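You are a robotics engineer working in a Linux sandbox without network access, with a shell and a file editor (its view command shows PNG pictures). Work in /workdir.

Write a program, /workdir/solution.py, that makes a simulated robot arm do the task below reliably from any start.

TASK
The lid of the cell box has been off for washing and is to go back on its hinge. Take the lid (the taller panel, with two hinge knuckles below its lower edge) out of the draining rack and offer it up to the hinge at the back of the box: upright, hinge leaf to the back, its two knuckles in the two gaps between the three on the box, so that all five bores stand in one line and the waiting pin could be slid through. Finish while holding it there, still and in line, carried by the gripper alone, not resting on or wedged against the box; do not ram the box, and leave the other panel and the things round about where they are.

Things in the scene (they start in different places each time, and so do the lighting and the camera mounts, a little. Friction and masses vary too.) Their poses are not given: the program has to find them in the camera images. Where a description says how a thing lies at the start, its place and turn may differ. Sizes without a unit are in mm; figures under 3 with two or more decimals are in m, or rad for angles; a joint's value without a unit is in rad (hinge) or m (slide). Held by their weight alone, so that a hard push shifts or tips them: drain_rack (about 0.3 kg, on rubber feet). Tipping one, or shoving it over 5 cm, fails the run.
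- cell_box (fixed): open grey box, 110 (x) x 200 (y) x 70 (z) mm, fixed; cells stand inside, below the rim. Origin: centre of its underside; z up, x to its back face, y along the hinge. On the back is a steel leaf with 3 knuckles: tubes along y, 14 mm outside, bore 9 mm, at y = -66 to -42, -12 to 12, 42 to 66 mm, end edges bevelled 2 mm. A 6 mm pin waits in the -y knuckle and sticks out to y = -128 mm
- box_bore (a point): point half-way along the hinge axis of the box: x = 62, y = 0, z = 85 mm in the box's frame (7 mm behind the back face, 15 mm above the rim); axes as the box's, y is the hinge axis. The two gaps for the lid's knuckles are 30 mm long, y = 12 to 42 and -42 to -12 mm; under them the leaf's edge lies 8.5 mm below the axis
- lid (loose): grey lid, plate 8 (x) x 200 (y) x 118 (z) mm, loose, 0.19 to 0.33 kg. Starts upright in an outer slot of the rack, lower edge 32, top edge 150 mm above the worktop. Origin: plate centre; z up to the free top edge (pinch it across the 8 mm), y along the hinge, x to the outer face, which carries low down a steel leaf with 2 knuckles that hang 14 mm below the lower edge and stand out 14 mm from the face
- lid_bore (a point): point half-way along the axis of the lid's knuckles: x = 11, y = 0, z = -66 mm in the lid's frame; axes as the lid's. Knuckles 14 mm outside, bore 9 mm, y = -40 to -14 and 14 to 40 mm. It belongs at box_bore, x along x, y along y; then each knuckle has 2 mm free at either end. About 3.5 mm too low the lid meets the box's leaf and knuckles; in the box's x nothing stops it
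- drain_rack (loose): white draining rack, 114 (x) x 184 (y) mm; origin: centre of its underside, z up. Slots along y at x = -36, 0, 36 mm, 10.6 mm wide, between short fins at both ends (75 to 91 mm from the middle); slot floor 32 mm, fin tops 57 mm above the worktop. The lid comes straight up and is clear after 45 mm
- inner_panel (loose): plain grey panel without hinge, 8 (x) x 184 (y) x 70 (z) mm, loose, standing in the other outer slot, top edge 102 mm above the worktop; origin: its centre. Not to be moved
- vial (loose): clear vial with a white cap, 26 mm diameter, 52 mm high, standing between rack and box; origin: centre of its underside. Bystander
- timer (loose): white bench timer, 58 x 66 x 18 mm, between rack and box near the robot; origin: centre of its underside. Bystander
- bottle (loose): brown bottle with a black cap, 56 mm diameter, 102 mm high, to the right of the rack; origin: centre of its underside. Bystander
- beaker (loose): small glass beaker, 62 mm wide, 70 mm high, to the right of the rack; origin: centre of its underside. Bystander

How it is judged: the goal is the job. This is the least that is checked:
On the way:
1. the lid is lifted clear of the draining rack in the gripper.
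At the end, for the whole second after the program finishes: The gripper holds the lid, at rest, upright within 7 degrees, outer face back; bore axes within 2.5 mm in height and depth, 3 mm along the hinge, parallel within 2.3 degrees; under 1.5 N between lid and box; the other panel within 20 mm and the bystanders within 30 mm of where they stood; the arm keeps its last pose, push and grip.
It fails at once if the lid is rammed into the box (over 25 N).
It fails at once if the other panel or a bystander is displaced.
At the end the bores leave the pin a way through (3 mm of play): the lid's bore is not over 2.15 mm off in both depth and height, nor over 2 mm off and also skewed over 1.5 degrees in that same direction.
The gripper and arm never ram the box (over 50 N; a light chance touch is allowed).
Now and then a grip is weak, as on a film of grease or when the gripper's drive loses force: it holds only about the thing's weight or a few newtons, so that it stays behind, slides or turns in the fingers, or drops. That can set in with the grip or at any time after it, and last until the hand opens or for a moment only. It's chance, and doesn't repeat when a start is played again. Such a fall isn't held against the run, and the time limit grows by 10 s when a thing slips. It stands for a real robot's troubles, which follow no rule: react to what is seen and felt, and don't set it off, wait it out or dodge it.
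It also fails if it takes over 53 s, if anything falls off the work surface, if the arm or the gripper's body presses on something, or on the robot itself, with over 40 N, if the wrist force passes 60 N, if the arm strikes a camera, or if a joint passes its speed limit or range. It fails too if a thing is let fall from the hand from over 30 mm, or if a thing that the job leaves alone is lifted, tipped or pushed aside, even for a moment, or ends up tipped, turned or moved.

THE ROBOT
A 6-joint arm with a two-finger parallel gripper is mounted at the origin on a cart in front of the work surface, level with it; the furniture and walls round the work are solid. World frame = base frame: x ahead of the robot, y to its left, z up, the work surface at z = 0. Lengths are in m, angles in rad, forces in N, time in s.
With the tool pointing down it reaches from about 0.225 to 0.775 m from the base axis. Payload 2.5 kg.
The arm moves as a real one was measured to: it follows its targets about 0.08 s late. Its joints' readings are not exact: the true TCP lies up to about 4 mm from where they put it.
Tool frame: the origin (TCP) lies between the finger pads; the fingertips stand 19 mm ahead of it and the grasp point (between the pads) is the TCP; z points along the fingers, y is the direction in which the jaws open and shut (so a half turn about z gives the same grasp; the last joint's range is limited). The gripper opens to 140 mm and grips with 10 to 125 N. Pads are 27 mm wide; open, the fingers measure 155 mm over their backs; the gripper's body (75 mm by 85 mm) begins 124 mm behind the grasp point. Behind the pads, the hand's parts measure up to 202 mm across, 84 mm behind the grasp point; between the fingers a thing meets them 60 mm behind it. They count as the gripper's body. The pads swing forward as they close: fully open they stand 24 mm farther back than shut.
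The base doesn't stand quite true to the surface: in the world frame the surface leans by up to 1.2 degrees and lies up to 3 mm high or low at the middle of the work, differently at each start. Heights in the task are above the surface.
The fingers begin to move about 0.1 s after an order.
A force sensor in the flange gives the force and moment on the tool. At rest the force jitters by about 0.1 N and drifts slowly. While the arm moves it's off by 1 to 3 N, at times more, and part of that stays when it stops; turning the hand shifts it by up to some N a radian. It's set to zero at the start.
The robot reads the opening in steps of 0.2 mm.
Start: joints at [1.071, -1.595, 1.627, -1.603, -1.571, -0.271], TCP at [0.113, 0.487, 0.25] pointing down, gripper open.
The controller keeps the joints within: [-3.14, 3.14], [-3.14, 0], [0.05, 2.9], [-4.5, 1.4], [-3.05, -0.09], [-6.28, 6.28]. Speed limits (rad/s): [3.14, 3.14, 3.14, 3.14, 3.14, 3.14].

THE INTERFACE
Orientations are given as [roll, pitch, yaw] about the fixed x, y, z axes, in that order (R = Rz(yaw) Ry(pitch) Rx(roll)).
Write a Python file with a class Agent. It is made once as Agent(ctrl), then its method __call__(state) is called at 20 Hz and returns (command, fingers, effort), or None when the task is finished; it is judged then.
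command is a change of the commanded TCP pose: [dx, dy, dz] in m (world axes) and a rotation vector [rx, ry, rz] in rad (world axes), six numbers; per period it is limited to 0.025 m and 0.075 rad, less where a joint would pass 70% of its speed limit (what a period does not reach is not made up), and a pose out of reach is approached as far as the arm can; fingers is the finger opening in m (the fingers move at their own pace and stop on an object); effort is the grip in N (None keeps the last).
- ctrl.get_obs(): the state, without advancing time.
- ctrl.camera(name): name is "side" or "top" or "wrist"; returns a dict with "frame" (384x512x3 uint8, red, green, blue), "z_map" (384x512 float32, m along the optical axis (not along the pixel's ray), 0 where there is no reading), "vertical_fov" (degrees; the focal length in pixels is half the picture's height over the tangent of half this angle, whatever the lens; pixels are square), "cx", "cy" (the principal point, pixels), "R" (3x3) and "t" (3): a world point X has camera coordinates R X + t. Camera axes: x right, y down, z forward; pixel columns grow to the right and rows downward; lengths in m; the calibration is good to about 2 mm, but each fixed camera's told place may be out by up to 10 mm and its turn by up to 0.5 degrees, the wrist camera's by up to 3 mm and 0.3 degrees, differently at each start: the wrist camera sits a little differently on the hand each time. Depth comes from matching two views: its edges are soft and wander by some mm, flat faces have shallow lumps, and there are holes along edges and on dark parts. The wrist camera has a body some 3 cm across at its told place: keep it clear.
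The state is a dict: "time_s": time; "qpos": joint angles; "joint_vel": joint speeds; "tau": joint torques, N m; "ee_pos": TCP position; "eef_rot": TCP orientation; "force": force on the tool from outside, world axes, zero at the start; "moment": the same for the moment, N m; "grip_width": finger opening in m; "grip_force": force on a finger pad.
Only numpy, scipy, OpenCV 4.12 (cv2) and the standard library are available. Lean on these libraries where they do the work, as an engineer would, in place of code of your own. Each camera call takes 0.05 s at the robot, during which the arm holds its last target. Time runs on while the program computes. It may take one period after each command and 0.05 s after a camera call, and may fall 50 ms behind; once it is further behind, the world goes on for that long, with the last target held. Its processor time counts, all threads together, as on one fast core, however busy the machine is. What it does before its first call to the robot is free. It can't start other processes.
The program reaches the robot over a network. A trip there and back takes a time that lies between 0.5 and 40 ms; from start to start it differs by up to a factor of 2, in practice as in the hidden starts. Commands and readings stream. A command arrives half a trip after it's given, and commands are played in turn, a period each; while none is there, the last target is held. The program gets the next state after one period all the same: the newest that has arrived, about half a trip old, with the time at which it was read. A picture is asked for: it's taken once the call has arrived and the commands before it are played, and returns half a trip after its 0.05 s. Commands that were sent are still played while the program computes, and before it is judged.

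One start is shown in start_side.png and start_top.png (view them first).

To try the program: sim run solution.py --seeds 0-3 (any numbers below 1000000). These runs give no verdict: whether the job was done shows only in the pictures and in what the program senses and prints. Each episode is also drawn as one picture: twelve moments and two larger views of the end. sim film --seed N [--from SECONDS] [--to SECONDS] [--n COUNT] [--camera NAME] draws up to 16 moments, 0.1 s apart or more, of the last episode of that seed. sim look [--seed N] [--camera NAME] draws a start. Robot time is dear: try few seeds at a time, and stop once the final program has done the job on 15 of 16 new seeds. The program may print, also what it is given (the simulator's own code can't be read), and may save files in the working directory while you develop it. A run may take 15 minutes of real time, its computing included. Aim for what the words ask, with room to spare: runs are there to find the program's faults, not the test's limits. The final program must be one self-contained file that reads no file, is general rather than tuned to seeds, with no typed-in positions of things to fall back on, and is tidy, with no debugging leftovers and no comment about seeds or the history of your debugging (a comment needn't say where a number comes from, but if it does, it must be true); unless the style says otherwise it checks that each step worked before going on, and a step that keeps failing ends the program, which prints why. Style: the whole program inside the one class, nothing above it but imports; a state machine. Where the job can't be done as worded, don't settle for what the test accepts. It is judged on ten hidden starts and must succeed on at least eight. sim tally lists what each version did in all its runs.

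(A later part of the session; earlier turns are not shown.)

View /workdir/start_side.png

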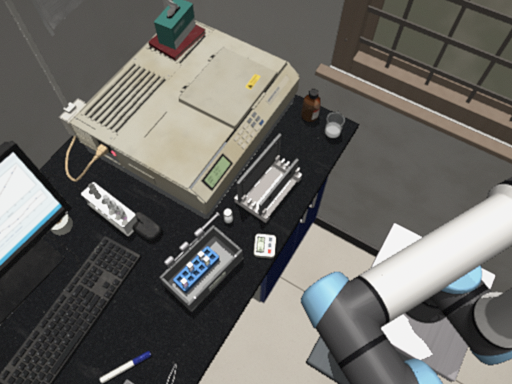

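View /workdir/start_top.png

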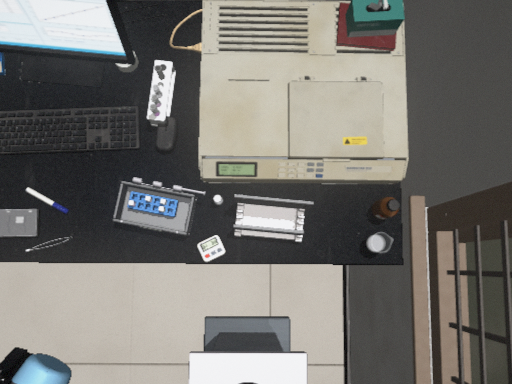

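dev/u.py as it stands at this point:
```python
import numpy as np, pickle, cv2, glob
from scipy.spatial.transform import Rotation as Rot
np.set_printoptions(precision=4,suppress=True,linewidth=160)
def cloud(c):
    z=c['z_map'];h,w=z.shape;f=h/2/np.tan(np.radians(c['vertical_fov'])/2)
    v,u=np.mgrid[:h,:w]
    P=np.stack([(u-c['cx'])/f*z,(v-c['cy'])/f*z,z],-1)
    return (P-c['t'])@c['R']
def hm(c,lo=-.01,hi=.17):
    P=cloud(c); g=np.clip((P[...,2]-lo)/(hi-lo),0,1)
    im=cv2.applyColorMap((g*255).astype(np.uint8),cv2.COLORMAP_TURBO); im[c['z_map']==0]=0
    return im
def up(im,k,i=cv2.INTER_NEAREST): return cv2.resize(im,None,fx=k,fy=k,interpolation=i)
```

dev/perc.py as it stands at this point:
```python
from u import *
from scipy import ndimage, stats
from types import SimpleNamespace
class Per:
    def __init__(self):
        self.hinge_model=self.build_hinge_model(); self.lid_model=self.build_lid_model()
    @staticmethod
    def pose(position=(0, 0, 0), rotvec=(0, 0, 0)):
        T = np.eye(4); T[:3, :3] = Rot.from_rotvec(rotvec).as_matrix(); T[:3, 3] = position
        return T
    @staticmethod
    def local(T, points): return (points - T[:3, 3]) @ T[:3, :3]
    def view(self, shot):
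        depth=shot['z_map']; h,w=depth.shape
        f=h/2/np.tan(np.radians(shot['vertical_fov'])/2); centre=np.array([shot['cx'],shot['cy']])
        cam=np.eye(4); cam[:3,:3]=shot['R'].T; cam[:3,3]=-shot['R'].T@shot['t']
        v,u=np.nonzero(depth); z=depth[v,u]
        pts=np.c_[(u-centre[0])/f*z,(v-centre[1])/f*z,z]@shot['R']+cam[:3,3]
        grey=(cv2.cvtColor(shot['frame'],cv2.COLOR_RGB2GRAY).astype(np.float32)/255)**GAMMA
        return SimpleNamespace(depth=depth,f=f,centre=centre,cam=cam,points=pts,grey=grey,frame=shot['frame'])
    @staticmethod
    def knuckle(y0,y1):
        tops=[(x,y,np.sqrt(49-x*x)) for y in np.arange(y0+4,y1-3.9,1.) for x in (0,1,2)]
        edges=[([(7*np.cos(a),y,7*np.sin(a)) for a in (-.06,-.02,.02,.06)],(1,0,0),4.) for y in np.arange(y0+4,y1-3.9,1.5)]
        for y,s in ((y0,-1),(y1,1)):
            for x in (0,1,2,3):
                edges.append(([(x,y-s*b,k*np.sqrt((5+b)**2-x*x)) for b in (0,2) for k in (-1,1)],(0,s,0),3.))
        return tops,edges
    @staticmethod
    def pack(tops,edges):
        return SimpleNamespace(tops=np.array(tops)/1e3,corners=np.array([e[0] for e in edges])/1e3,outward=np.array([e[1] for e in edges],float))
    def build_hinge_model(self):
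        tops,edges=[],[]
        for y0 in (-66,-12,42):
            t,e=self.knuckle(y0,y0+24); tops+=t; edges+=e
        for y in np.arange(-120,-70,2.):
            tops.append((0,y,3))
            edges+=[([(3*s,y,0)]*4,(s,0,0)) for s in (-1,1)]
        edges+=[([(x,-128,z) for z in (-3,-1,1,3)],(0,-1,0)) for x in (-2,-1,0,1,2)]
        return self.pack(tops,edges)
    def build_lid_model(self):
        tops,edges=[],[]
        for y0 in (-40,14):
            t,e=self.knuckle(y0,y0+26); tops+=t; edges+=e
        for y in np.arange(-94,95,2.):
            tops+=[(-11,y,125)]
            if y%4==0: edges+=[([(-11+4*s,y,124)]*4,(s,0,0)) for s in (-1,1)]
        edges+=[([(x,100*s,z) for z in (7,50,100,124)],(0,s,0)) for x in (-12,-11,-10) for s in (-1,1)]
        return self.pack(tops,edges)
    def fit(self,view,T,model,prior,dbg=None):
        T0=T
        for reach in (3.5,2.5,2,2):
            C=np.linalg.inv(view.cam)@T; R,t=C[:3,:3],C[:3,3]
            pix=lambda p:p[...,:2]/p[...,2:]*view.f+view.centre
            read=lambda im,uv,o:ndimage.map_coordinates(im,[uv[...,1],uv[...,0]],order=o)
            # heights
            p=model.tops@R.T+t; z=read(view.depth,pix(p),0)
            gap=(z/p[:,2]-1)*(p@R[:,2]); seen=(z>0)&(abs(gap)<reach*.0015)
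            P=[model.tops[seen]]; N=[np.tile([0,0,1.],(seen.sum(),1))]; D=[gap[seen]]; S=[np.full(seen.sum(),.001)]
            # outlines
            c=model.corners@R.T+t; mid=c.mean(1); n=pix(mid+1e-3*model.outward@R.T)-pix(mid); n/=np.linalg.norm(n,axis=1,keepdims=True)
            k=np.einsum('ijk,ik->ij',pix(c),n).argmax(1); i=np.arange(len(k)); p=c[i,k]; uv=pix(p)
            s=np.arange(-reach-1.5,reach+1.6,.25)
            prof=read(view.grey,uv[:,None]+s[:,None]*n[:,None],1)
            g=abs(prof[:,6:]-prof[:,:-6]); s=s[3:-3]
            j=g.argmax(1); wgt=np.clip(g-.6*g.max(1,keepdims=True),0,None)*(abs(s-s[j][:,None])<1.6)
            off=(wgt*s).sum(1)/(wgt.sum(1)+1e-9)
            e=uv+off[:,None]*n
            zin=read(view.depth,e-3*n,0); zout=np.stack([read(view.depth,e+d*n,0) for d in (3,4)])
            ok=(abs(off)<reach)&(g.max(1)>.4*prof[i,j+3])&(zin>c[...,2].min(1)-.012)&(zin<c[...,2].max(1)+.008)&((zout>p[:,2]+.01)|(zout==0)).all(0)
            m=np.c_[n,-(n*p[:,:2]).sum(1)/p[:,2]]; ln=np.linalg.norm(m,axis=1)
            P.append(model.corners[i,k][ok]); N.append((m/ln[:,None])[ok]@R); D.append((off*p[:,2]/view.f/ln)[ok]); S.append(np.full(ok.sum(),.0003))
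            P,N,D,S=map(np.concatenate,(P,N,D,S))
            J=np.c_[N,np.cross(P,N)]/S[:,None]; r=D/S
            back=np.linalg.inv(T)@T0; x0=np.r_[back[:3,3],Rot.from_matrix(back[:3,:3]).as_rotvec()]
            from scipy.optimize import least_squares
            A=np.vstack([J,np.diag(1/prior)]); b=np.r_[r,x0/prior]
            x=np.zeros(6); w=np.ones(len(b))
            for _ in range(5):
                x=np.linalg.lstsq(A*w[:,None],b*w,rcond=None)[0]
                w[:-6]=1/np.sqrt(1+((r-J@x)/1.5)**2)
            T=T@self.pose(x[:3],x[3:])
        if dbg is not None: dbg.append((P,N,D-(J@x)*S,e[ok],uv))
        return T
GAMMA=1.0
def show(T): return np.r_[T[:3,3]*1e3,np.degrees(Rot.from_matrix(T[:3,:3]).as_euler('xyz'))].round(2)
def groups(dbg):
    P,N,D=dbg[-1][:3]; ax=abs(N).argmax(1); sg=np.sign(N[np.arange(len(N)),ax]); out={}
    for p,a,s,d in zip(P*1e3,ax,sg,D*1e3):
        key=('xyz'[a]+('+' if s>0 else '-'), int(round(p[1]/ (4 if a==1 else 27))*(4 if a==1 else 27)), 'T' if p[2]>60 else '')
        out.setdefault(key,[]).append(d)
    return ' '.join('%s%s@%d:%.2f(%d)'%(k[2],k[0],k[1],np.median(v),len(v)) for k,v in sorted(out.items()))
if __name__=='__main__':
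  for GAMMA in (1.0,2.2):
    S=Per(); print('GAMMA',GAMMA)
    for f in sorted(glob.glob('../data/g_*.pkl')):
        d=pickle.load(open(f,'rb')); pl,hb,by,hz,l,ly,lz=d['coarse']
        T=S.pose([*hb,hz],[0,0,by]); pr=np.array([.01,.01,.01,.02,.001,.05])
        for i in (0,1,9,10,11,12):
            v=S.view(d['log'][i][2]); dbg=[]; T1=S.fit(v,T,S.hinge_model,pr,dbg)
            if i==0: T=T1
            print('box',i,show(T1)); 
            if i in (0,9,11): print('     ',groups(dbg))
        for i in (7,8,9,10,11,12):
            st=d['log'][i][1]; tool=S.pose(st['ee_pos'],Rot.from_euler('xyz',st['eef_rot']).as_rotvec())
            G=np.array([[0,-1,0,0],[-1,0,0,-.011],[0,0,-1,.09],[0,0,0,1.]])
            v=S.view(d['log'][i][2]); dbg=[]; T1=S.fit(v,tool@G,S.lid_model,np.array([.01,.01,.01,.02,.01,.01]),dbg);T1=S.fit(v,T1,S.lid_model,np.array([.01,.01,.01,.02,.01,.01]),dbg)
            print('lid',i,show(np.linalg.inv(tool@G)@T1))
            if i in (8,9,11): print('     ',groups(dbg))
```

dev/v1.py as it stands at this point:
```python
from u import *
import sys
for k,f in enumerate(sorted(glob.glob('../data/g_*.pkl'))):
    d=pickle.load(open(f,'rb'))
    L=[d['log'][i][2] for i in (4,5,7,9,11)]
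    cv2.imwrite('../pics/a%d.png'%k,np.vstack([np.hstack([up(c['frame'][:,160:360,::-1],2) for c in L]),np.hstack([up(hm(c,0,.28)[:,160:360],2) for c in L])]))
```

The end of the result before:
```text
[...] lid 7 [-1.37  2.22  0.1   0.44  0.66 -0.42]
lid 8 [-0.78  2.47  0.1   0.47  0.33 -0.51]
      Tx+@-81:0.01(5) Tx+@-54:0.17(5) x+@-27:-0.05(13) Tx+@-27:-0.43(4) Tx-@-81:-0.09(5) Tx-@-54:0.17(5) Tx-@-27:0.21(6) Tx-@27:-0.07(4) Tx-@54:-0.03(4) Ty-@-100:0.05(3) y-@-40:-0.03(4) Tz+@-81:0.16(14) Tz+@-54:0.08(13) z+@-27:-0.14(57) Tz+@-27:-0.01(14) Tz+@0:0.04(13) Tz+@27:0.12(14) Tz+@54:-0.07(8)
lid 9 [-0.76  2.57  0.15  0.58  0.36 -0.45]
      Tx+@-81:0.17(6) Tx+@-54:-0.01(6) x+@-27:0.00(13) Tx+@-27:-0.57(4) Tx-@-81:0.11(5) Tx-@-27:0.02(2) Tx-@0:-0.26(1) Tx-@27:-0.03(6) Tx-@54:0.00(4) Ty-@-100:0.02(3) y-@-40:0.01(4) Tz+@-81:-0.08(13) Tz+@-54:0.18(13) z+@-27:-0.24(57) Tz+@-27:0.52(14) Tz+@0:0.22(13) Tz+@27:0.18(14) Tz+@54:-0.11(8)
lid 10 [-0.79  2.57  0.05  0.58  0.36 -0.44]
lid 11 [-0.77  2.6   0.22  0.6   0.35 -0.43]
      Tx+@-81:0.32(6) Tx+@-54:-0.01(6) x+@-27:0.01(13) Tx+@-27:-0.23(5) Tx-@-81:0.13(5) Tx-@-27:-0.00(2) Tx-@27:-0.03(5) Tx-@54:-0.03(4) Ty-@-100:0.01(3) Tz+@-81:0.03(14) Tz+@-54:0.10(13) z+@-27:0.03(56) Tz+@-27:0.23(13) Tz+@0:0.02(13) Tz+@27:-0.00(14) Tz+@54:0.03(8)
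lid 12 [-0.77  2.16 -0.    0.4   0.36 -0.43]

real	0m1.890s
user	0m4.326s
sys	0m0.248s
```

```bash
cd /workdir; cat > solution.py <<'E'
from collections import Counter
from types import SimpleNamespace

import cv2
import numpy as np
from scipy import interpolate, ndimage, stats
from scipy.spatial.transform import Rotation


class Agent:
    """Takes the lid out of the rack and holds it in line with the hinge of the box.

    A state machine. Each state is a generator that yields one command a period and returns
    the name of the next state, or raises a Setback that names the state to recover in.

    Poses are 4x4 matrices. Those of the hinge and the lid have their origin at the bore and
    the axes given in the task, so the job is done when the two are equal. Both are measured
    in the same wrist pictures, which cancels the errors of the joints and the camera mount.
    """

    PERIOD = 0.05
    MAX_SETBACKS = 3            # in any one state

    # The parts.
    BORE_IN_BOX = (0.062, 0.0, 0.085)
    TOP_EDGE = np.array([-0.011, 0.0, 0.125])   # middle of the lid's top edge, from its bore
    TOP_IN_RACK = 0.150
    HALF_LENGTH = 0.100
    KNUCKLE_RADIUS = 0.007
    RESTING_DEPTH = 0.0035      # so far below its place the lid rests on the hinge

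    # The grip: the tool's pose in the lid's frame. It pinches the middle of the plate 35 mm
    # below the top edge, with the camera on the side of the knuckles.
    GRASP = np.array([[0.0, -1.0, 0.0, -0.011],
                      [-1.0, 0.0, 0.0, 0.0],
                      [0.0, 0.0, -1.0, 0.090],
                      [0.0, 0.0, 0.0, 1.0]])
    WIDE, AROUND_LID, LOOSE, SHUT = 0.140, 0.034, 0.016, 0.0
    EFFORT, FULL_EFFORT = 60.0, 125.0

    # Heights and margins.
    LOOK_RISE = 0.100           # of the tool above its grasp, to look at the lid
    TEST_LIFT = 0.015           # leaves the lid between the fins
    CARRY_HEIGHT = 0.145        # of the lid's bore above the worktop, at least
    CARRY_MARGIN = 0.030
    HOVER = 0.018               # of the lid's bore above the box's: the knuckles are clear
    SLIP = 0.002                # a corner of the lid that moves so far in the hand has slipped
    LINED_UP = (0.0005, np.radians(0.5))

    # The height map made from the top camera.
    MAP_ORIGIN = np.array([0.2, -0.7])
    MAP_SHAPE = (150, 350)
    MAP_CELL = 0.004

    class Setback(Exception):
        def __init__(self, reason, next_state):
            super().__init__(reason)
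            self.next_state = next_state

    def __init__(self, ctrl):
        cv2.setNumThreads(1)
        self.ctrl = ctrl
        self.states = {state.__name__: state for state in (
            self.survey, self.find_hinge, self.find_lid, self.grip, self.lift, self.put_back,
            self.let_go, self.carry, self.align, self.insert, self.confirm, self.regrip)}
        self.hinge_model = self.make_hinge_model()
        self.lid_model = self.make_lid_model()
        self.setbacks = Counter()
        self.obs = None
        self.aim = None             # where the commands given so far put the tool
        self.opening, self.effort = self.WIDE, self.EFFORT
        self.heights = None         # height map of the things on the worktop
        self.map_error = np.zeros(2)
        self.hinge = None           # pose of the box's bore
        self.racked = None          # pose of the lid in the rack
        self.held = None            # pose of the lid in the tool's frame
        self.grasp = self.GRASP     # the grip, corrected for the camera's mount
        self.slips = 0              # since the fingers last closed
        self.enter("survey")

    def __call__(self, obs):
        self.obs = obs
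        if self.aim is None:
            self.aim = self.tool()
        while self.state is not None:
            try:
                return next(self.running), self.opening, self.effort
            except StopIteration as finished:
                self.enter(finished.value)
            except self.Setback as setback:
                self.recover(setback)
        return None

    def enter(self, state):
        self.state = state
        self.running = self.states[state]() if state else None

    def recover(self, setback):
        self.setbacks[self.state] += 1
        if setback.next_state is None or self.setbacks[self.state] > self.MAX_SETBACKS:
            self.report(f"giving up: {setback}")
            self.enter(None)
        else:
            self.report(f"{setback}; going to {setback.next_state}")
            self.enter(setback.next_state)

    def report(self, text):
        print(f"{self.obs['time_s']:.1f} s, {self.state}: {text}")

    # ------------------------------------------------------------------ states

    def survey(self):
        """Find the box and the lid roughly, with the top camera."""
        yield from self.wait(1)
        points = self.look("top").points
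        points = points[(points[:, 0] > self.MAP_ORIGIN[0]) & (np.hypot(*points.T[:2]) < 0.8)]
        worktop = self.find_worktop(points)
        self.heights = self.height_map(points[:, :2], self.local(worktop, points)[:, 2])

        def rim(x, y):
            outside = np.maximum(x - 0.055, y - self.HALF_LENGTH)
            return abs(outside + 0.002) < 0.005, (outside > 0.012) & (outside < 0.025)

        def top_edge(x, y):
            outside = np.maximum(x - 0.004, y - self.HALF_LENGTH)
            return outside < 0.001, (outside > 0.009) & (outside < 0.024)

        box, lid = self.match(rim, 0.045, 0.100), self.match(top_edge, 0.120, 0.170)
        if box is None or lid is None:
            raise self.Setback(f"the {'box' if box is None else 'lid'} is not seen", "survey")
        self.hinge = self.standing(worktop, *box) @ self.pose(self.BORE_IN_BOX)
        self.racked = self.standing(worktop, *lid) @ self.pose(
            np.array([0, 0, self.TOP_IN_RACK]) - self.TOP_EDGE)
        return "find_hinge"

    def find_hinge(self):
        """Measure the hinge with the open hand about where it will hold the lid."""
        rough = self.hinge
        yield from self.move(rough @ self.GRASP, 0.35)
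        view = self.look()
        hinge = self.fit_hinge(view, self.spot_hinge(view, rough), "find_hinge")
        self.map_error = (hinge - rough)[:2, 3]
        self.hinge = hinge
        self.racked[:2, 3] += self.map_error
        return "find_lid"

    def find_lid(self):
        """Measure the lid in the rack, from above and then from closer."""
        self.opening, self.effort = self.AROUND_LID, self.EFFORT
        for rise in (self.LOOK_RISE, 0.7 * self.LOOK_RISE):
            target = self.raised(self.racked, rise) @ self.GRASP
            corner = np.r_[self.aim[:2, 3], max(self.aim[2, 3], target[2, 3])]
            yield from self.move(target, 0.35, via=[corner] * 3)
            view = self.look()
            self.racked = self.racked_lid(view)
        self.grasp = self.GRASP @ self.pose((0, -self.jaw_offset(view), 0))
        return "grip"

    def grip(self):
        """Come down round the top edge and pinch it."""
        if not (yield from self.move(self.racked @ self.grasp, 0.10, force_limit=10)):
            raise self.Setback("the fingers met something on the way down", "let_go")
        if not (yield from self.close()):
            raise self.Setback("the fingers have no firm hold on the lid", "let_go")
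        self.held = np.linalg.inv(self.grasp)
        return "lift"

    def lift(self):
        """Lift the lid a little, then clear of the rack, and see each time that it came along."""
        clear = self.CARRY_HEIGHT - (self.TOP_IN_RACK - self.TOP_EDGE[2])
        for rise, speed in ((self.TEST_LIFT, 0.04), (clear, 0.15)):
            target = self.raised(self.racked, rise) @ self.grasp
            if not (yield from self.move(target, speed, force_limit=15)):
                raise self.Setback("the lid is caught in the rack", "put_back")
            if self.watch_lid([self.look()]) or not self.firm():
                raise self.Setback("the grip is weak", "put_back")
        return "carry"

    def put_back(self):
        """Stand the lid in its slot again, to grip it afresh."""
        self.effort = self.FULL_EFFORT
        for rise, speed in ((0.030, 0.12), (self.TEST_LIFT, 0.03), (0.0, 0.03)):
            if self.local(self.racked, (self.aim @ self.held)[:3, 3])[2] > rise + 0.001:
                yield from self.place(self.raised(self.racked, rise), speed, force_limit=7)
                self.watch_lid([self.look()])
        if self.local(self.racked, (self.aim @ self.held)[:3, 3])[2] > self.TEST_LIFT:
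            yield from self.place(self.raised(self.racked, 0.040), 0.05)
            raise self.Setback("the lid does not enter its slot", "put_back")
        return "let_go"

    def let_go(self):
        """Open the hand and draw it straight back."""
        self.opening = self.AROUND_LID
        yield from self.wait(8)
        if self.aim[2, 3] < self.racked[2, 3] + self.TOP_EDGE[2] + 0.030:
            yield from self.move(self.aim @ self.pose((0, 0, -0.070)), 0.15)
        return "find_lid"

    def carry(self):
        """Take the lid over the hinge, clear of what stands between."""
        end = self.raised(self.hinge, self.CARRY_HEIGHT - self.BORE_IN_BOX[2])
        via, rise = self.plan_carry(self.aim @ self.held, end)
        if rise > 0:
            yield from self.move(self.pose((0, 0, rise)) @ self.aim, 0.15)
        via = np.r_[via, self.aim[2, 3]]
        target = self.raised(end, rise) @ np.linalg.inv(self.held)
        if not (yield from self.move(target, 0.30, via=[via] * 2, force_limit=12)):
            raise self.Setback("the lid met something on the way", None)
        self.watch_lid([self.look()])
        return "align"

    def align(self):
        """Hold the lid's knuckles just above the gaps and measure what is left to correct."""
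        yield from self.place(self.raised(self.hinge, self.HOVER), 0.08, force_limit=8)
        offset, _ = self.misalignment()
        if np.hypot(*offset[:2]) > 0.001:
            yield from self.place(self.raised(self.hinge, self.HOVER), 0.03, force_limit=8)
            offset, _ = self.misalignment()
        if np.hypot(*offset[:2]) > 0.0015:
            raise self.Setback("the lid does not come over the gaps", "align")
        return "insert"

    def insert(self):
        """Lower the knuckles into the gaps, slowly enough to stop at a touch."""
        if not (yield from self.place(self.hinge, 0.015, force_limit=5)):
            raise self.Setback("the lid touched the box on the way in", "align")
        return "confirm"

    def confirm(self):
        """Trim the pose until the bores are seen to be in line, and to stay so."""
        sightings = 0
        for _ in range(8):
            offset, skew = self.misalignment()
            if self.slips > 1 or not self.firm():
                raise self.Setback("the grip is weak", "regrip")
            if abs(offset).max() > self.LINED_UP[0] or skew > self.LINED_UP[1]:
                sightings = 0
                if not (yield from self.place(self.hinge, 0.015, force_limit=5)):
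                    raise self.Setback("the lid touches the box", "align")
            elif sightings == 0:
                sightings = 1
                yield from self.wait(6)
            else:
                self.report(f"bores in line, off by {np.round(offset * 1e3, 1)} mm "
                            f"and {np.degrees(skew):.1f} degrees")
                return None
        raise self.Setback("the lid does not stay in line", "regrip")

    def regrip(self):
        """Rest the lid on the hinge and grip it afresh, the fingers keeping it upright."""
        resting = self.raised(self.hinge, -self.RESTING_DEPTH)
        yield from self.place(resting, 0.008, force_limit=5)
        offset, _ = self.misalignment()
        if np.hypot(*offset[:2]) > 0.003 or offset[2] > 0:
            raise self.Setback("the lid does not sit on the hinge", "align")
        self.opening = self.LOOSE
        yield from self.wait(8)
        yield from self.move(resting @ self.grasp, 0.05, force_limit=8)
        if not (yield from self.close()):
            raise self.Setback("the fingers have no firm hold on the lid", "regrip")
        self.watch_lid([self.look()])
        self.slips = 0
        return "insert"

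    # ------------------------------------------------------------------ arm and hand

    def tool(self):
        return self.pose(self.obs["ee_pos"], Rotation.from_euler("xyz", self.obs["eef_rot"]))

    def step_to(self, target):
        turn = Rotation.from_matrix(target[:3, :3] @ self.aim[:3, :3].T)
        command = np.r_[(target - self.aim)[:3, 3], turn.as_rotvec()]
        self.aim = target
        return command

    def wait(self, periods):
        for _ in range(periods):
            yield np.zeros(6)

    def settle(self):
        """Wait for the arm to come to rest, and count further moves from where it did."""
        yield from self.wait(3)
        for _ in range(12):
            before = self.tool()
            yield from self.wait(1)
            if abs(self.tool() - before)[:3, 3].max() < 5e-5:
                break
        self.aim = self.tool()

    def move(self, target, speed, via=(), force_limit=np.inf):
        """Move the tool along a Bezier curve and come to rest. False if a force stopped it."""
        start, force = self.aim, self.obs["force"]
        path = self.curve([start[:3, 3], *via, target[:3, 3]])
        along = np.r_[0, np.cumsum(np.linalg.norm(np.diff(path, axis=0), axis=1) + 1e-12)]

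        # The yaw is not wrapped, so the hand's turns never add up in the last joint.
        yaw = np.array([0, 0, self.yaw(target) - self.yaw(start)])
        first = Rotation.from_matrix(start[:3, :3])
        tilt = ((Rotation.from_rotvec(yaw) * first).inv()
                * Rotation.from_matrix(target[:3, :3])).as_rotvec()
        duration = np.pi / 2 * max(along[-1] / speed, abs(yaw[2]) / 1.4,
                                   np.linalg.norm(tilt) / 0.2, 0.15)
        free = True
        for phase in np.linspace(0, np.pi, int(duration / self.PERIOD) + 2)[1:]:
            share = (1 - np.cos(phase)) / 2
            yield self.step_to(self.pose(
                [np.interp(share * along[-1], along, axis) for axis in path.T],
                Rotation.from_rotvec(share * yaw) * first * Rotation.from_rotvec(share * tilt)))
            if np.linalg.norm(self.obs["force"] - force) > force_limit:
                free = False
                yield self.step_to(self.tool())
                break
        yield from self.settle()
        return free

    def place(self, lid, speed, force_limit=np.inf):
        """Move so that the lid, as it sits in the hand, comes to the given pose."""
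        return (yield from self.move(lid @ np.linalg.inv(self.held), speed, (), force_limit))

    def close(self):
        """Shut the fingers. True if they then press firmly on something as thick as the lid."""
        self.opening, self.effort = self.SHUT, self.EFFORT
        self.slips = 0
        yield from self.wait(3)
        for _ in range(16):
            yield from self.wait(1)
            if self.firm():
                break
        yield from self.settle()
        return self.firm()

    def firm(self):
        return 0.005 < self.obs["grip_width"] < 0.010 and self.obs["grip_force"] > self.EFFORT / 2

    def plan_carry(self, start, end):
        """Of a few bowed paths choose the lowest: its control point, and the extra height."""
        cells = np.argwhere(self.heights > self.CARRY_HEIGHT - self.CARRY_MARGIN)
        tall = np.c_[self.MAP_ORIGIN + (cells + 0.5) * self.MAP_CELL + self.map_error,
                     self.heights[tuple(cells.T)]]

        def under(position, yaw, margin):
            x, y, _ = abs(self.local(self.pose(np.r_[position, 0], self.turn(yaw)), tall)
                          - self.TOP_EDGE).T
            return (x < margin) & (y < self.HALF_LENGTH + margin)

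        a, b = start[:2, 3], end[:2, 3]
        tall = tall[~under(a, self.yaw(start), 0.025)]      # the lid itself
        across = np.array([a[1] - b[1], b[0] - a[0]]) / np.linalg.norm(b - a)
        plans = []
        for bow in (0.0, 0.04, -0.04, 0.08, -0.08):
            via = (a + b) / 2 + bow * across
            path = self.curve([a, via, via, b])
            yaws = np.linspace(self.yaw(start), self.yaw(end), len(path))
            top = max(tall[under(position, yaw, 0.035), 2].max(initial=0)
                      for position, yaw in zip(path, yaws))
            plans.append((via, max(top + self.CARRY_MARGIN - self.CARRY_HEIGHT, 0)))
        return min(plans, key=lambda plan: plan[1])

    # ------------------------------------------------------------------ measuring

    def look(self, camera="wrist"):
        shot = self.ctrl.camera(camera)
        depth = shot["z_map"]
        focal = depth.shape[0] / 2 / np.tan(np.radians(shot["vertical_fov"]) / 2)
        centre = np.array([shot["cx"], shot["cy"]])
        to_camera = self.pose(shot["t"], Rotation.from_matrix(shot["R"]))
        v, u = np.nonzero(depth)
        rays = np.c_[(np.c_[u, v] - centre) / focal, np.ones(len(u))]
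        return SimpleNamespace(
            grey=cv2.cvtColor(shot["frame"], cv2.COLOR_RGB2GRAY).astype(np.float32),
            depth=depth, focal=focal, centre=centre, to_camera=to_camera,
            points=self.local(to_camera, rays * depth[v, u, None]))

    def misalignment(self):
        """Measure lid and hinge together: offset of the lid's bore, and skew of its axis."""
        views = [self.look(), self.look()]
        self.watch_lid(views)
        self.hinge = self.mean([self.fit_hinge(view, self.hinge, "align") for view in views])
        lid = np.linalg.inv(self.hinge) @ self.tool() @ self.held
        return lid[:3, 3], np.arcsin(np.hypot(lid[0, 1], lid[2, 1]))

    def watch_lid(self, views):
        """Measure the lid's pose in the hand. True if it has slipped, and then grip harder."""
        tool = self.tool()
        found = []
        for view in views:
            lid = self.spot_lid(view, tool @ np.linalg.inv(self.grasp), 0.008)
            if lid is None or self.obs["grip_width"] < 0.005:
                raise self.Setback("the lid has left the hand", "let_go")
            lid, _ = self.fit(view, lid, self.lid_model, (3, 3, 3), (1, 0.5, 0.5))
            found.append(np.linalg.inv(tool) @ lid)
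        before, self.held = self.held, self.mean(found)
        corners = [[*self.TOP_EDGE + (0, end * self.HALF_LENGTH, 0), 1] for end in (-1, 1)]
        slip = np.linalg.norm((corners @ (self.held - before).T)[:, [0, 2]], axis=1).max()
        if slip > self.SLIP:
            self.report(f"the lid slipped by {slip * 1e3:.1f} mm")
            self.slips += 1
            self.effort = self.FULL_EFFORT
        return slip > self.SLIP

    def spot_hinge(self, view, guess):
        """The hinge's pose from the depth points that stand above the rim."""
        worktop = self.find_worktop(view.points)
        frame = self.standing(worktop, guess[:2, 3], self.yaw(guess))
        x, y, z = self.local(frame, view.points).T
        above_axis = z - self.BORE_IN_BOX[2]
        hinge = (abs(x) < 0.035) & (abs(y) < 0.16) & (above_axis > 0) & (above_axis < 0.010)
        knuckles = hinge & (above_axis > 0.005)
        if knuckles.sum() < 200:
            raise self.Setback("the hinge is not seen", "find_hinge")
        slope, offset = np.polyfit(y[hinge], x[hinge], 1)
        middle = np.percentile(y[knuckles], (3, 97)).mean()
        return frame @ self.pose((offset + slope * middle, middle, self.BORE_IN_BOX[2]),
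                                 self.turn(-np.arctan(slope)))

    def fit_hinge(self, view, guess, retry_state):
        hinge, matched = self.fit(view, guess, self.hinge_model, (3, 3, 3), (0.02, 0.01, 2))
        if matched < 20:
            raise self.Setback("the hinge's outline is not seen", retry_state)
        return hinge

    def spot_lid(self, view, guess, leeway):
        """The lid's pose from the part of its top edge on the camera's side, or None."""
        points = self.local(guess, view.points) - self.TOP_EDGE
        x, y, z = points.T
        points = points[(abs(x) < leeway) & (y > -0.140) & (y < -0.025) & (z > -0.070) & (z < 0.040)]
        crest = []
        slices = np.floor(points[:, 1] / 0.004)
        for index in np.unique(slices):
            part = points[slices == index]
            part = part[abs(part[:, 2] - np.percentile(part[:, 2], 75, method="nearest")) < 0.002]
            if len(part) >= 20:
                crest.append(part.mean(axis=0))
        if len(crest) < 8:
            return None
        x, y, z = np.transpose(crest)
        (dx, x0), (dz, z0) = stats.siegelslopes(x, y), stats.siegelslopes(z, y)
        edge = self.pose((x0, 0, z0), Rotation.from_euler("xz", np.arctan([dz, -dx])))
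        x, y, z = self.local(edge, points).T
        on_edge = y[(abs(x) < 0.003) & (abs(z) < 0.002)]
        if len(on_edge) < 200:
            return None
        middle = np.percentile(on_edge, 1) - 0.001 + self.HALF_LENGTH
        return guess @ self.pose(self.TOP_EDGE) @ edge @ self.pose((0, middle, 0) - self.TOP_EDGE)

    def racked_lid(self, view):
        """The pose of the lid in the rack; its knuckles show how it leans in the slot."""
        worktop = self.find_worktop(view.points)
        upright = self.raised(self.standing(worktop, self.racked[:2, 3], self.yaw(self.racked)),
                              self.TOP_IN_RACK - self.TOP_EDGE[2])
        lid = self.spot_lid(view, upright, 0.022)
        if lid is None or self.local(upright, lid[:3, 3])[2] < -0.015:
            raise self.Setback("the lid is not standing in the rack", "find_lid")
        lid, _ = self.fit(view, lid, self.lid_model, (3, 3, 3), (1, 0.01, 2))
        x, y, z = self.local(lid, view.points).T
        knuckles = ((abs(x - 0.005) < 0.012) & (abs(abs(y) - 0.027) < 0.009)
                    & (z > 0) & (z < 0.010))
        if knuckles.sum() < 20:
            raise self.Setback("no knuckles are seen on the lid's back", "find_lid")
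        overhang = np.percentile(x[knuckles], 97) - 0.006
        if abs(overhang) < 0.002:
            return lid
        lean = Rotation.from_euler("y", -overhang / self.TOP_EDGE[2])
        return lid @ self.pose(self.TOP_EDGE, lean) @ self.pose(-self.TOP_EDGE)

    def jaw_offset(self, view):
        """How far the wrist camera sees the middle of the open jaws from the told TCP."""
        x, y, z = self.local(self.tool(), view.points).T
        pads = (abs(x) < 0.011) & (abs(z) < 0.012) & (abs(y) < self.obs["grip_width"] / 2 + 0.006)
        faces = y[pads & (y < 0)], y[pads & (y > 0)]
        if min(map(len, faces)) < 10:
            return 0.0
        return np.clip(np.mean([np.median(face) for face in faces]), -0.004, 0.004)

    def find_worktop(self, points):
        """A frame whose xy plane is the worktop."""
        points = points[abs(points[:, 2]) < 0.03][::7]
        terms = np.c_[points[:, :2], np.ones(len(points))]
        plane = np.array([0, 0, np.median(points[:, 2])])
        for tolerance in (0.012, 0.008, 0.005, 0.004, 0.003, 0.002, 0.002):
            near = abs(terms @ plane - points[:, 2]) < tolerance
            plane = np.linalg.lstsq(terms[near], points[near, 2], rcond=None)[0]
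        return self.pose((0, 0, plane[2]), Rotation.from_rotvec((plane[1], -plane[0], 0)))

    def height_map(self, places, heights):
        cells = np.floor((places - self.MAP_ORIGIN) / self.MAP_CELL).astype(int)
        inside = ((cells >= 0) & (cells < self.MAP_SHAPE)).all(axis=1)
        grid = np.zeros(self.MAP_SHAPE, np.float32)
        np.maximum.at(grid, tuple(cells[inside].T), heights[inside])
        return grid

    def match(self, shape, low, high):
        """Place and yaw of a shape in the height map, or None.

        shape(|x|, |y|) gives the cells that lie between the two heights and those that lie below.
        """
        taller = (self.heights > low).astype(np.float32)
        within = taller * (self.heights < high)
        u, v = np.mgrid[-35:36, -35:36] * self.MAP_CELL
        best_score, best = 0.35, None
        for yaw in np.radians(np.arange(-60, 61, 3)):
            cos, sin = np.cos(yaw), np.sin(yaw)
            solid, free = shape(abs(u * cos + v * sin), abs(v * cos - u * sin))
            score = (cv2.filter2D(within, -1, solid / solid.sum())
                     - cv2.filter2D(taller, -1, free / free.sum()))
            cell = np.array(np.unravel_index(score.argmax(), score.shape))
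            if score.max() > best_score:
                best_score, best = score.max(), (self.MAP_ORIGIN + (cell + 0.5) * self.MAP_CELL, yaw)
        return best

    # ------------------------------------------------------------------ model fitting

    def fit(self, view, guess, model, shift_mm, turn_degrees):
        """Refine a pose: heights come from the depth map, outlines from the grey picture.

        shift_mm and turn_degrees say how far the guess may be out along and about its axes.
        Returns the pose and the number of outline samples that agree with it.
        """
        prior = np.r_[np.divide(shift_mm, 1e3), np.radians(turn_degrees)]
        pose = guess
        for reach in (3.5, 2.5, 2.0, 2.0):
            heights = self.height_gaps(view, pose, model, reach * 0.0015)
            outlines = self.outline_gaps(view, pose, model, reach)
            points, normals, gaps = map(np.concatenate, zip(heights, outlines))
            noise = np.repeat([0.001, 0.0003], [len(heights[0]), len(outlines[0])])
            back = np.linalg.inv(pose) @ guess
            rows = np.r_[np.c_[normals, np.cross(points, normals)] / noise[:, None],
                         np.diag(1 / prior)]
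            wanted = np.r_[gaps / noise,
                           np.r_[back[:3, 3], Rotation.from_matrix(back[:3, :3]).as_rotvec()] / prior]
            weights = np.ones(len(wanted))
            for _ in range(5):
                step = np.linalg.lstsq(rows * weights[:, None], wanted * weights, rcond=None)[0]
                misfit = (wanted - rows @ step)[:-6]
                weights[:-6] = 1 / np.hypot(1, misfit / 1.5)
            pose = pose @ self.pose(step[:3], Rotation.from_rotvec(step[3:]))
        return pose, np.sum(abs(misfit[len(heights[0]):]) < 2)

    def height_gaps(self, view, pose, model, reach):
        """Model points on upward faces, their normals, and how much higher they are seen."""
        to_camera = view.to_camera @ pose
        points = self.moved(to_camera, model.tops)
        depth = self.sample(view.depth, self.project(view, points), 0)
        gaps = (depth / points[:, 2] - 1) * (points @ to_camera[:3, 2])
        seen = abs(gaps) < reach
        return model.tops[seen], np.tile([0, 0, 1], (seen.sum(), 1)), gaps[seen]

    def outline_gaps(self, view, pose, model, reach):
        """Model points on the outline, their normals, and how much farther out they are seen."""
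        to_camera = view.to_camera @ pose
        corners = self.moved(to_camera, model.corners)
        middle = corners.mean(axis=1)
        outward = (self.project(view, middle + 1e-3 * model.outward @ to_camera[:3, :3].T)
                   - self.project(view, middle))
        outward /= np.linalg.norm(outward, axis=1, keepdims=True)
        each = np.arange(len(corners))
        outermost = np.einsum("ijk,ik->ij", self.project(view, corners), outward).argmax(axis=1)
        points = corners[each, outermost]

        def across(image, steps, order):
            pixels = self.project(view, points)[:, None] + steps[..., None] * outward[:, None]
            return self.sample(image, pixels, order)

        # The edge is the centre of the steepest slope in the grey values across the outline.
        steps = np.arange(-reach - 0.75, reach + 0.8, 0.25)
        inner, outer = across(view.grey, steps - 0.75, 1), across(view.grey, steps + 0.75, 1)
        slope = abs(outer - inner)
        steepest = slope.max(axis=1, keepdims=True)
        weights = (np.maximum(slope - 0.6 * steepest, 0) + 1e-9) * (
            abs(steps - steps[slope.argmax(axis=1), None]) < 1.6)
        shift = (weights @ steps) / weights.sum(axis=1)

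        # It counts where the depth map shows the part inside it and something farther outside.
        inside = across(view.depth, shift[:, None] - (2, 3, 4), 0)
        outside = across(view.depth, shift[:, None] + (3, 4), 0)
        on_part = ((inside > corners[..., 2].min(axis=1, keepdims=True) - 0.012)
                   & (inside < corners[..., 2].max(axis=1, keepdims=True) + 0.008))
        beyond = (outside > points[:, 2:] + 0.020) | (outside == 0)
        seen = (abs(shift) < reach) & (steepest[:, 0] > 12) & on_part.any(axis=1) & beyond.all(axis=1)

        normals = np.c_[outward, -(outward * points[:, :2]).sum(axis=1) / points[:, 2]]
        size = np.linalg.norm(normals, axis=1)
        gaps = shift * points[:, 2] / view.focal / size
        normals = normals / size[:, None] @ to_camera[:3, :3]
        return model.corners[each, outermost][seen], normals[seen], gaps[seen]

    # A model has points on upward faces, and outline samples. A sample is four points, of which
    # the outermost in the picture lies on the outline, and the outward direction. Sizes in mm.

    def make_hinge_model(self):
        tops, outline = self.knuckle_samples([(-66, -42), (-12, 12), (42, 66)])
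        for y in range(-120, -70, 2):       # the pin
            tops.append((0, y, 3))
            outline += [([(3 * side, y, 0)] * 4, (side, 0, 0)) for side in (-1, 1)]
        return self.make_model(tops, outline)

    def make_lid_model(self):
        tops, outline = self.knuckle_samples([(-40, -14), (14, 40)])
        tops += [(-11, y, 125) for y in range(-94, 95, 2)]
        for side in (-1, 1):
            outline += [([(-11 + 4 * side, y, 124)] * 4, (side, 0, 0)) for y in range(-92, 93, 4)]
            outline += [([(x, 100 * side, z) for z in (7, 124)] * 2, (0, side, 0))
                        for x in (-12, -11, -10)]
        return self.make_model(tops, outline)

    @staticmethod
    def knuckle_samples(spans):
        tops, outline = [], []
        for start, end in spans:
            for y in range(start + 4, end - 3):
                tops += [(x, y, np.sqrt(7 ** 2 - x ** 2)) for x in (0, 1, 2)]
                outline.append(([(7, y, 0)] * 4, (1, 0, 0)))
            for y, side in ((start, -1), (end, 1)):
                outline += [([(x, y - side * bevel, up * np.sqrt((5 + bevel) ** 2 - x ** 2))
                              for bevel in (0, 2) for up in (-1, 1)], (0, side, 0))
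                            for x in range(4)]
        return tops, outline

    @staticmethod
    def make_model(tops, outline):
        corners, outward = zip(*outline)
        return SimpleNamespace(tops=np.array(tops) / 1e3, corners=np.array(corners) / 1e3,
                               outward=np.array(outward, float))

    # ------------------------------------------------------------------ geometry

    @staticmethod
    def pose(position, rotation=None):
        matrix = np.eye(4)
        matrix[:3, 3] = position
        if rotation is not None:
            matrix[:3, :3] = rotation.as_matrix()
        return matrix

    def raised(self, pose, rise):
        return pose @ self.pose((0, 0, rise))

    def standing(self, worktop, place, yaw):
        return worktop @ self.pose((*place, 0), self.turn(yaw))

    def mean(self, poses):
        poses = np.array(poses)
        return self.pose(poses[:, :3, 3].mean(axis=0), Rotation.from_matrix(poses[:, :3, :3]).mean())

    @staticmethod
    def turn(yaw):
        return Rotation.from_euler("z", yaw)

    @staticmethod
    def yaw(pose):
        return np.arctan2(pose[1, 0], pose[0, 0])

    @staticmethod
    def moved(pose, points):
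        return points @ pose[:3, :3].T + pose[:3, 3]

    @staticmethod
    def local(pose, points):
        return (points - pose[:3, 3]) @ pose[:3, :3]

    @staticmethod
    def curve(control_points):
        return interpolate.BPoly(np.array(control_points)[:, None], (0, 1))(np.linspace(0, 1, 40))

    @staticmethod
    def project(view, points):
        return points[..., :2] / points[..., 2:] * view.focal + view.centre

    @staticmethod
    def sample(image, pixels, order):
        return ndimage.map_coordinates(image, [pixels[..., 1], pixels[..., 0]], order=order)
E
cat > dev/off.py <<'E'
import sys,time; sys.path.insert(0,'..')
from u import *
from solution import Agent
from perc import show
class C:
    def camera(s,n): return s.shot
for f in sorted(glob.glob('../data/g_*.pkl')):
    d=pickle.load(open(f,'rb')); c=C(); a=Agent(c); c.shot=d['top']
    t=time.process_time(); a(d['tr'][0]); a(d['tr'][0]); print(a.state,show(a.hinge),show(a.racked),time.process_time()-t)
    def at(i): c.shot=d['log'][i][2]; a.obs=d['log'][i][1]; return a.look()
    v=at(0); r=a.spot_hinge(v,a.hinge); h=a.fit_hinge(v,r,None); print('hinge',show(r),show(h)); a.map_error=(h-a.hinge)[:2,3]; a.racked[:2,3]+=a.map_error; a.hinge=h
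    for i in (2,3,3):
        v=at(i); a.racked=a.racked_lid(v); print('racked',show(a.racked),a.jaw_offset(v))
    a.held=np.linalg.inv(a.grasp)
    t=time.process_time();print(a.plan_carry(a.racked,a.hinge),time.process_time()-t)
    for i in (5,6,7,8,9,10,11,12):
        t=time.process_time();v=at(i); a.watch_lid([v]); print(i,show(a.GRASP@a.held),time.process_time()-t)
        if i>8: print('   ',a.misalignment(),show(a.hinge))
E
cd dev; python3 off.py
```

```text
find_hinge [599.42 385.65  85.85   0.55   0.98  15.  ] [ 477.32 -112.95   25.72    0.39    1.06    6.  ] 0.9791735929999998
hinge [605.12 370.43  83.05  -0.11   0.95  15.37] [605.15 372.4   82.89  -0.11   0.95  15.42]
racked [ 480.42 -139.16   25.34   -0.25    1.22    4.81] -0.0016545486061594374
racked [ 480.26 -138.73   25.14   -0.12    1.23    4.77] -0.001627738411014705
racked [ 480.26 -138.73   25.14   -0.12    1.23    4.77] -0.001627738411014705
(array([0.5038, 0.1263]), 0) 0.09327738800000018
5 [ 0.65  0.43  0.04 -0.24  0.53  0.03] 0.09619166700000026
6 [ 0.63  0.91  0.09  0.01  0.58 -0.04] 0.09447036599999992
7 [ 0.58  0.85  0.07 -0.1   0.63  0.1 ] 0.1092614209999998
8 [ 0.85  0.7   0.05 -0.14  0.58  0.32] 0.07916987900000017
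9 [ 0.78  1.07  0.07 -0.04  0.66  0.37] 0.09537275799999989
    (array([-0.0002, -0.0023,  0.0198]), np.float64(0.006708298309478926)) [604.97 372.86  82.9   -0.11   0.95  15.41]
10 [ 0.8   0.82 -0.2  -0.15  0.64  0.38] 0.08041833100000018
    (array([-0.0002, -0.0025,  0.0195]), np.float64(0.007149748582035472)) [604.99 372.89  82.88  -0.11   0.95  15.4 ]
11 [ 0.82  0.12 -0.29 -0.38  0.65  0.38] 0.08072109900000024
    (array([ 0.0002, -0.0026,  0.0075]), np.float64(0.006978633565940967)) [605.03 372.23  82.79  -0.11   0.95  15.52]
12 [ 0.81  0.54  0.01 -0.24  0.65  0.37] 0.09162936800000043
    (array([ 0.0002, -0.0021,  0.0077]), np.float64(0.005153170659326341)) [605.   372.19  82.87  -0.11   0.95  15.54]
find_hinge [653.08 312.32  99.06   1.13  -0.23 -15.  ] [556.69   4.35  32.64   1.08  -0.4   -6.  ] 0.9977045430000002
hinge [642.75 310.61  88.52   0.42   0.05 -14.35] [643.16 312.47  88.27   0.42   0.05 -14.12]
racked [547.85   9.54  23.56   0.37   0.22  -8.14] 0.0006659795706267617
racked [548.23   9.81  23.39   0.44   0.24  -8.03] 0.0008509669897956412
racked [548.23   9.81  23.39   0.44   0.24  -8.03] 0.0008509669897956412
(array([0.5575, 0.1731]), 0) 0.08067064899999998
5 [-0.9   1.67  0.11  0.24  0.25 -0.08] 0.09387660800000042
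6 [-0.8   2.24  0.22  0.46  0.18 -0.03] 0.07960081899999949
7 [-0.74  2.13  0.    0.44  0.23 -0.18] 0.09561026900000069
8 [-0.49  2.1   0.09  0.4   0.05 -0.2 ] 0.08044927900000065
9 [-0.43  2.16  0.1   0.48  0.   -0.16] 0.0948305860000005
    (array([-0.0008,  0.0003,  0.0202]), np.float64(0.004011031115173779)) [643.26 311.77  88.12   0.42   0.05 -14.25]
10 [-0.47  1.75  0.04  0.26 -0.01 -0.11] 0.07907102199999994
    (array([-0.0009, -0.0001,  0.02  ]), np.float64(0.004290141778256651)) [643.27 311.75  88.25   0.42   0.05 -14.26]
11 [-0.4   2.27  0.13  0.53 -0.01 -0.09] 0.08233382899999953
    (array([-0.001 ,  0.002 ,  0.0081]), np.float64(0.001672367795981634)) [643.05 310.13  88.22   0.42   0.05 -14.37]
12 [-0.39  2.35  0.09  0.58  0.   -0.12] 0.07857467000000007
    (array([-0.001 ,  0.0001,  0.0081]), np.float64(0.002426336745655873)) [643.58 312.03  88.24   0.42   0.05 -14.4 ]
```

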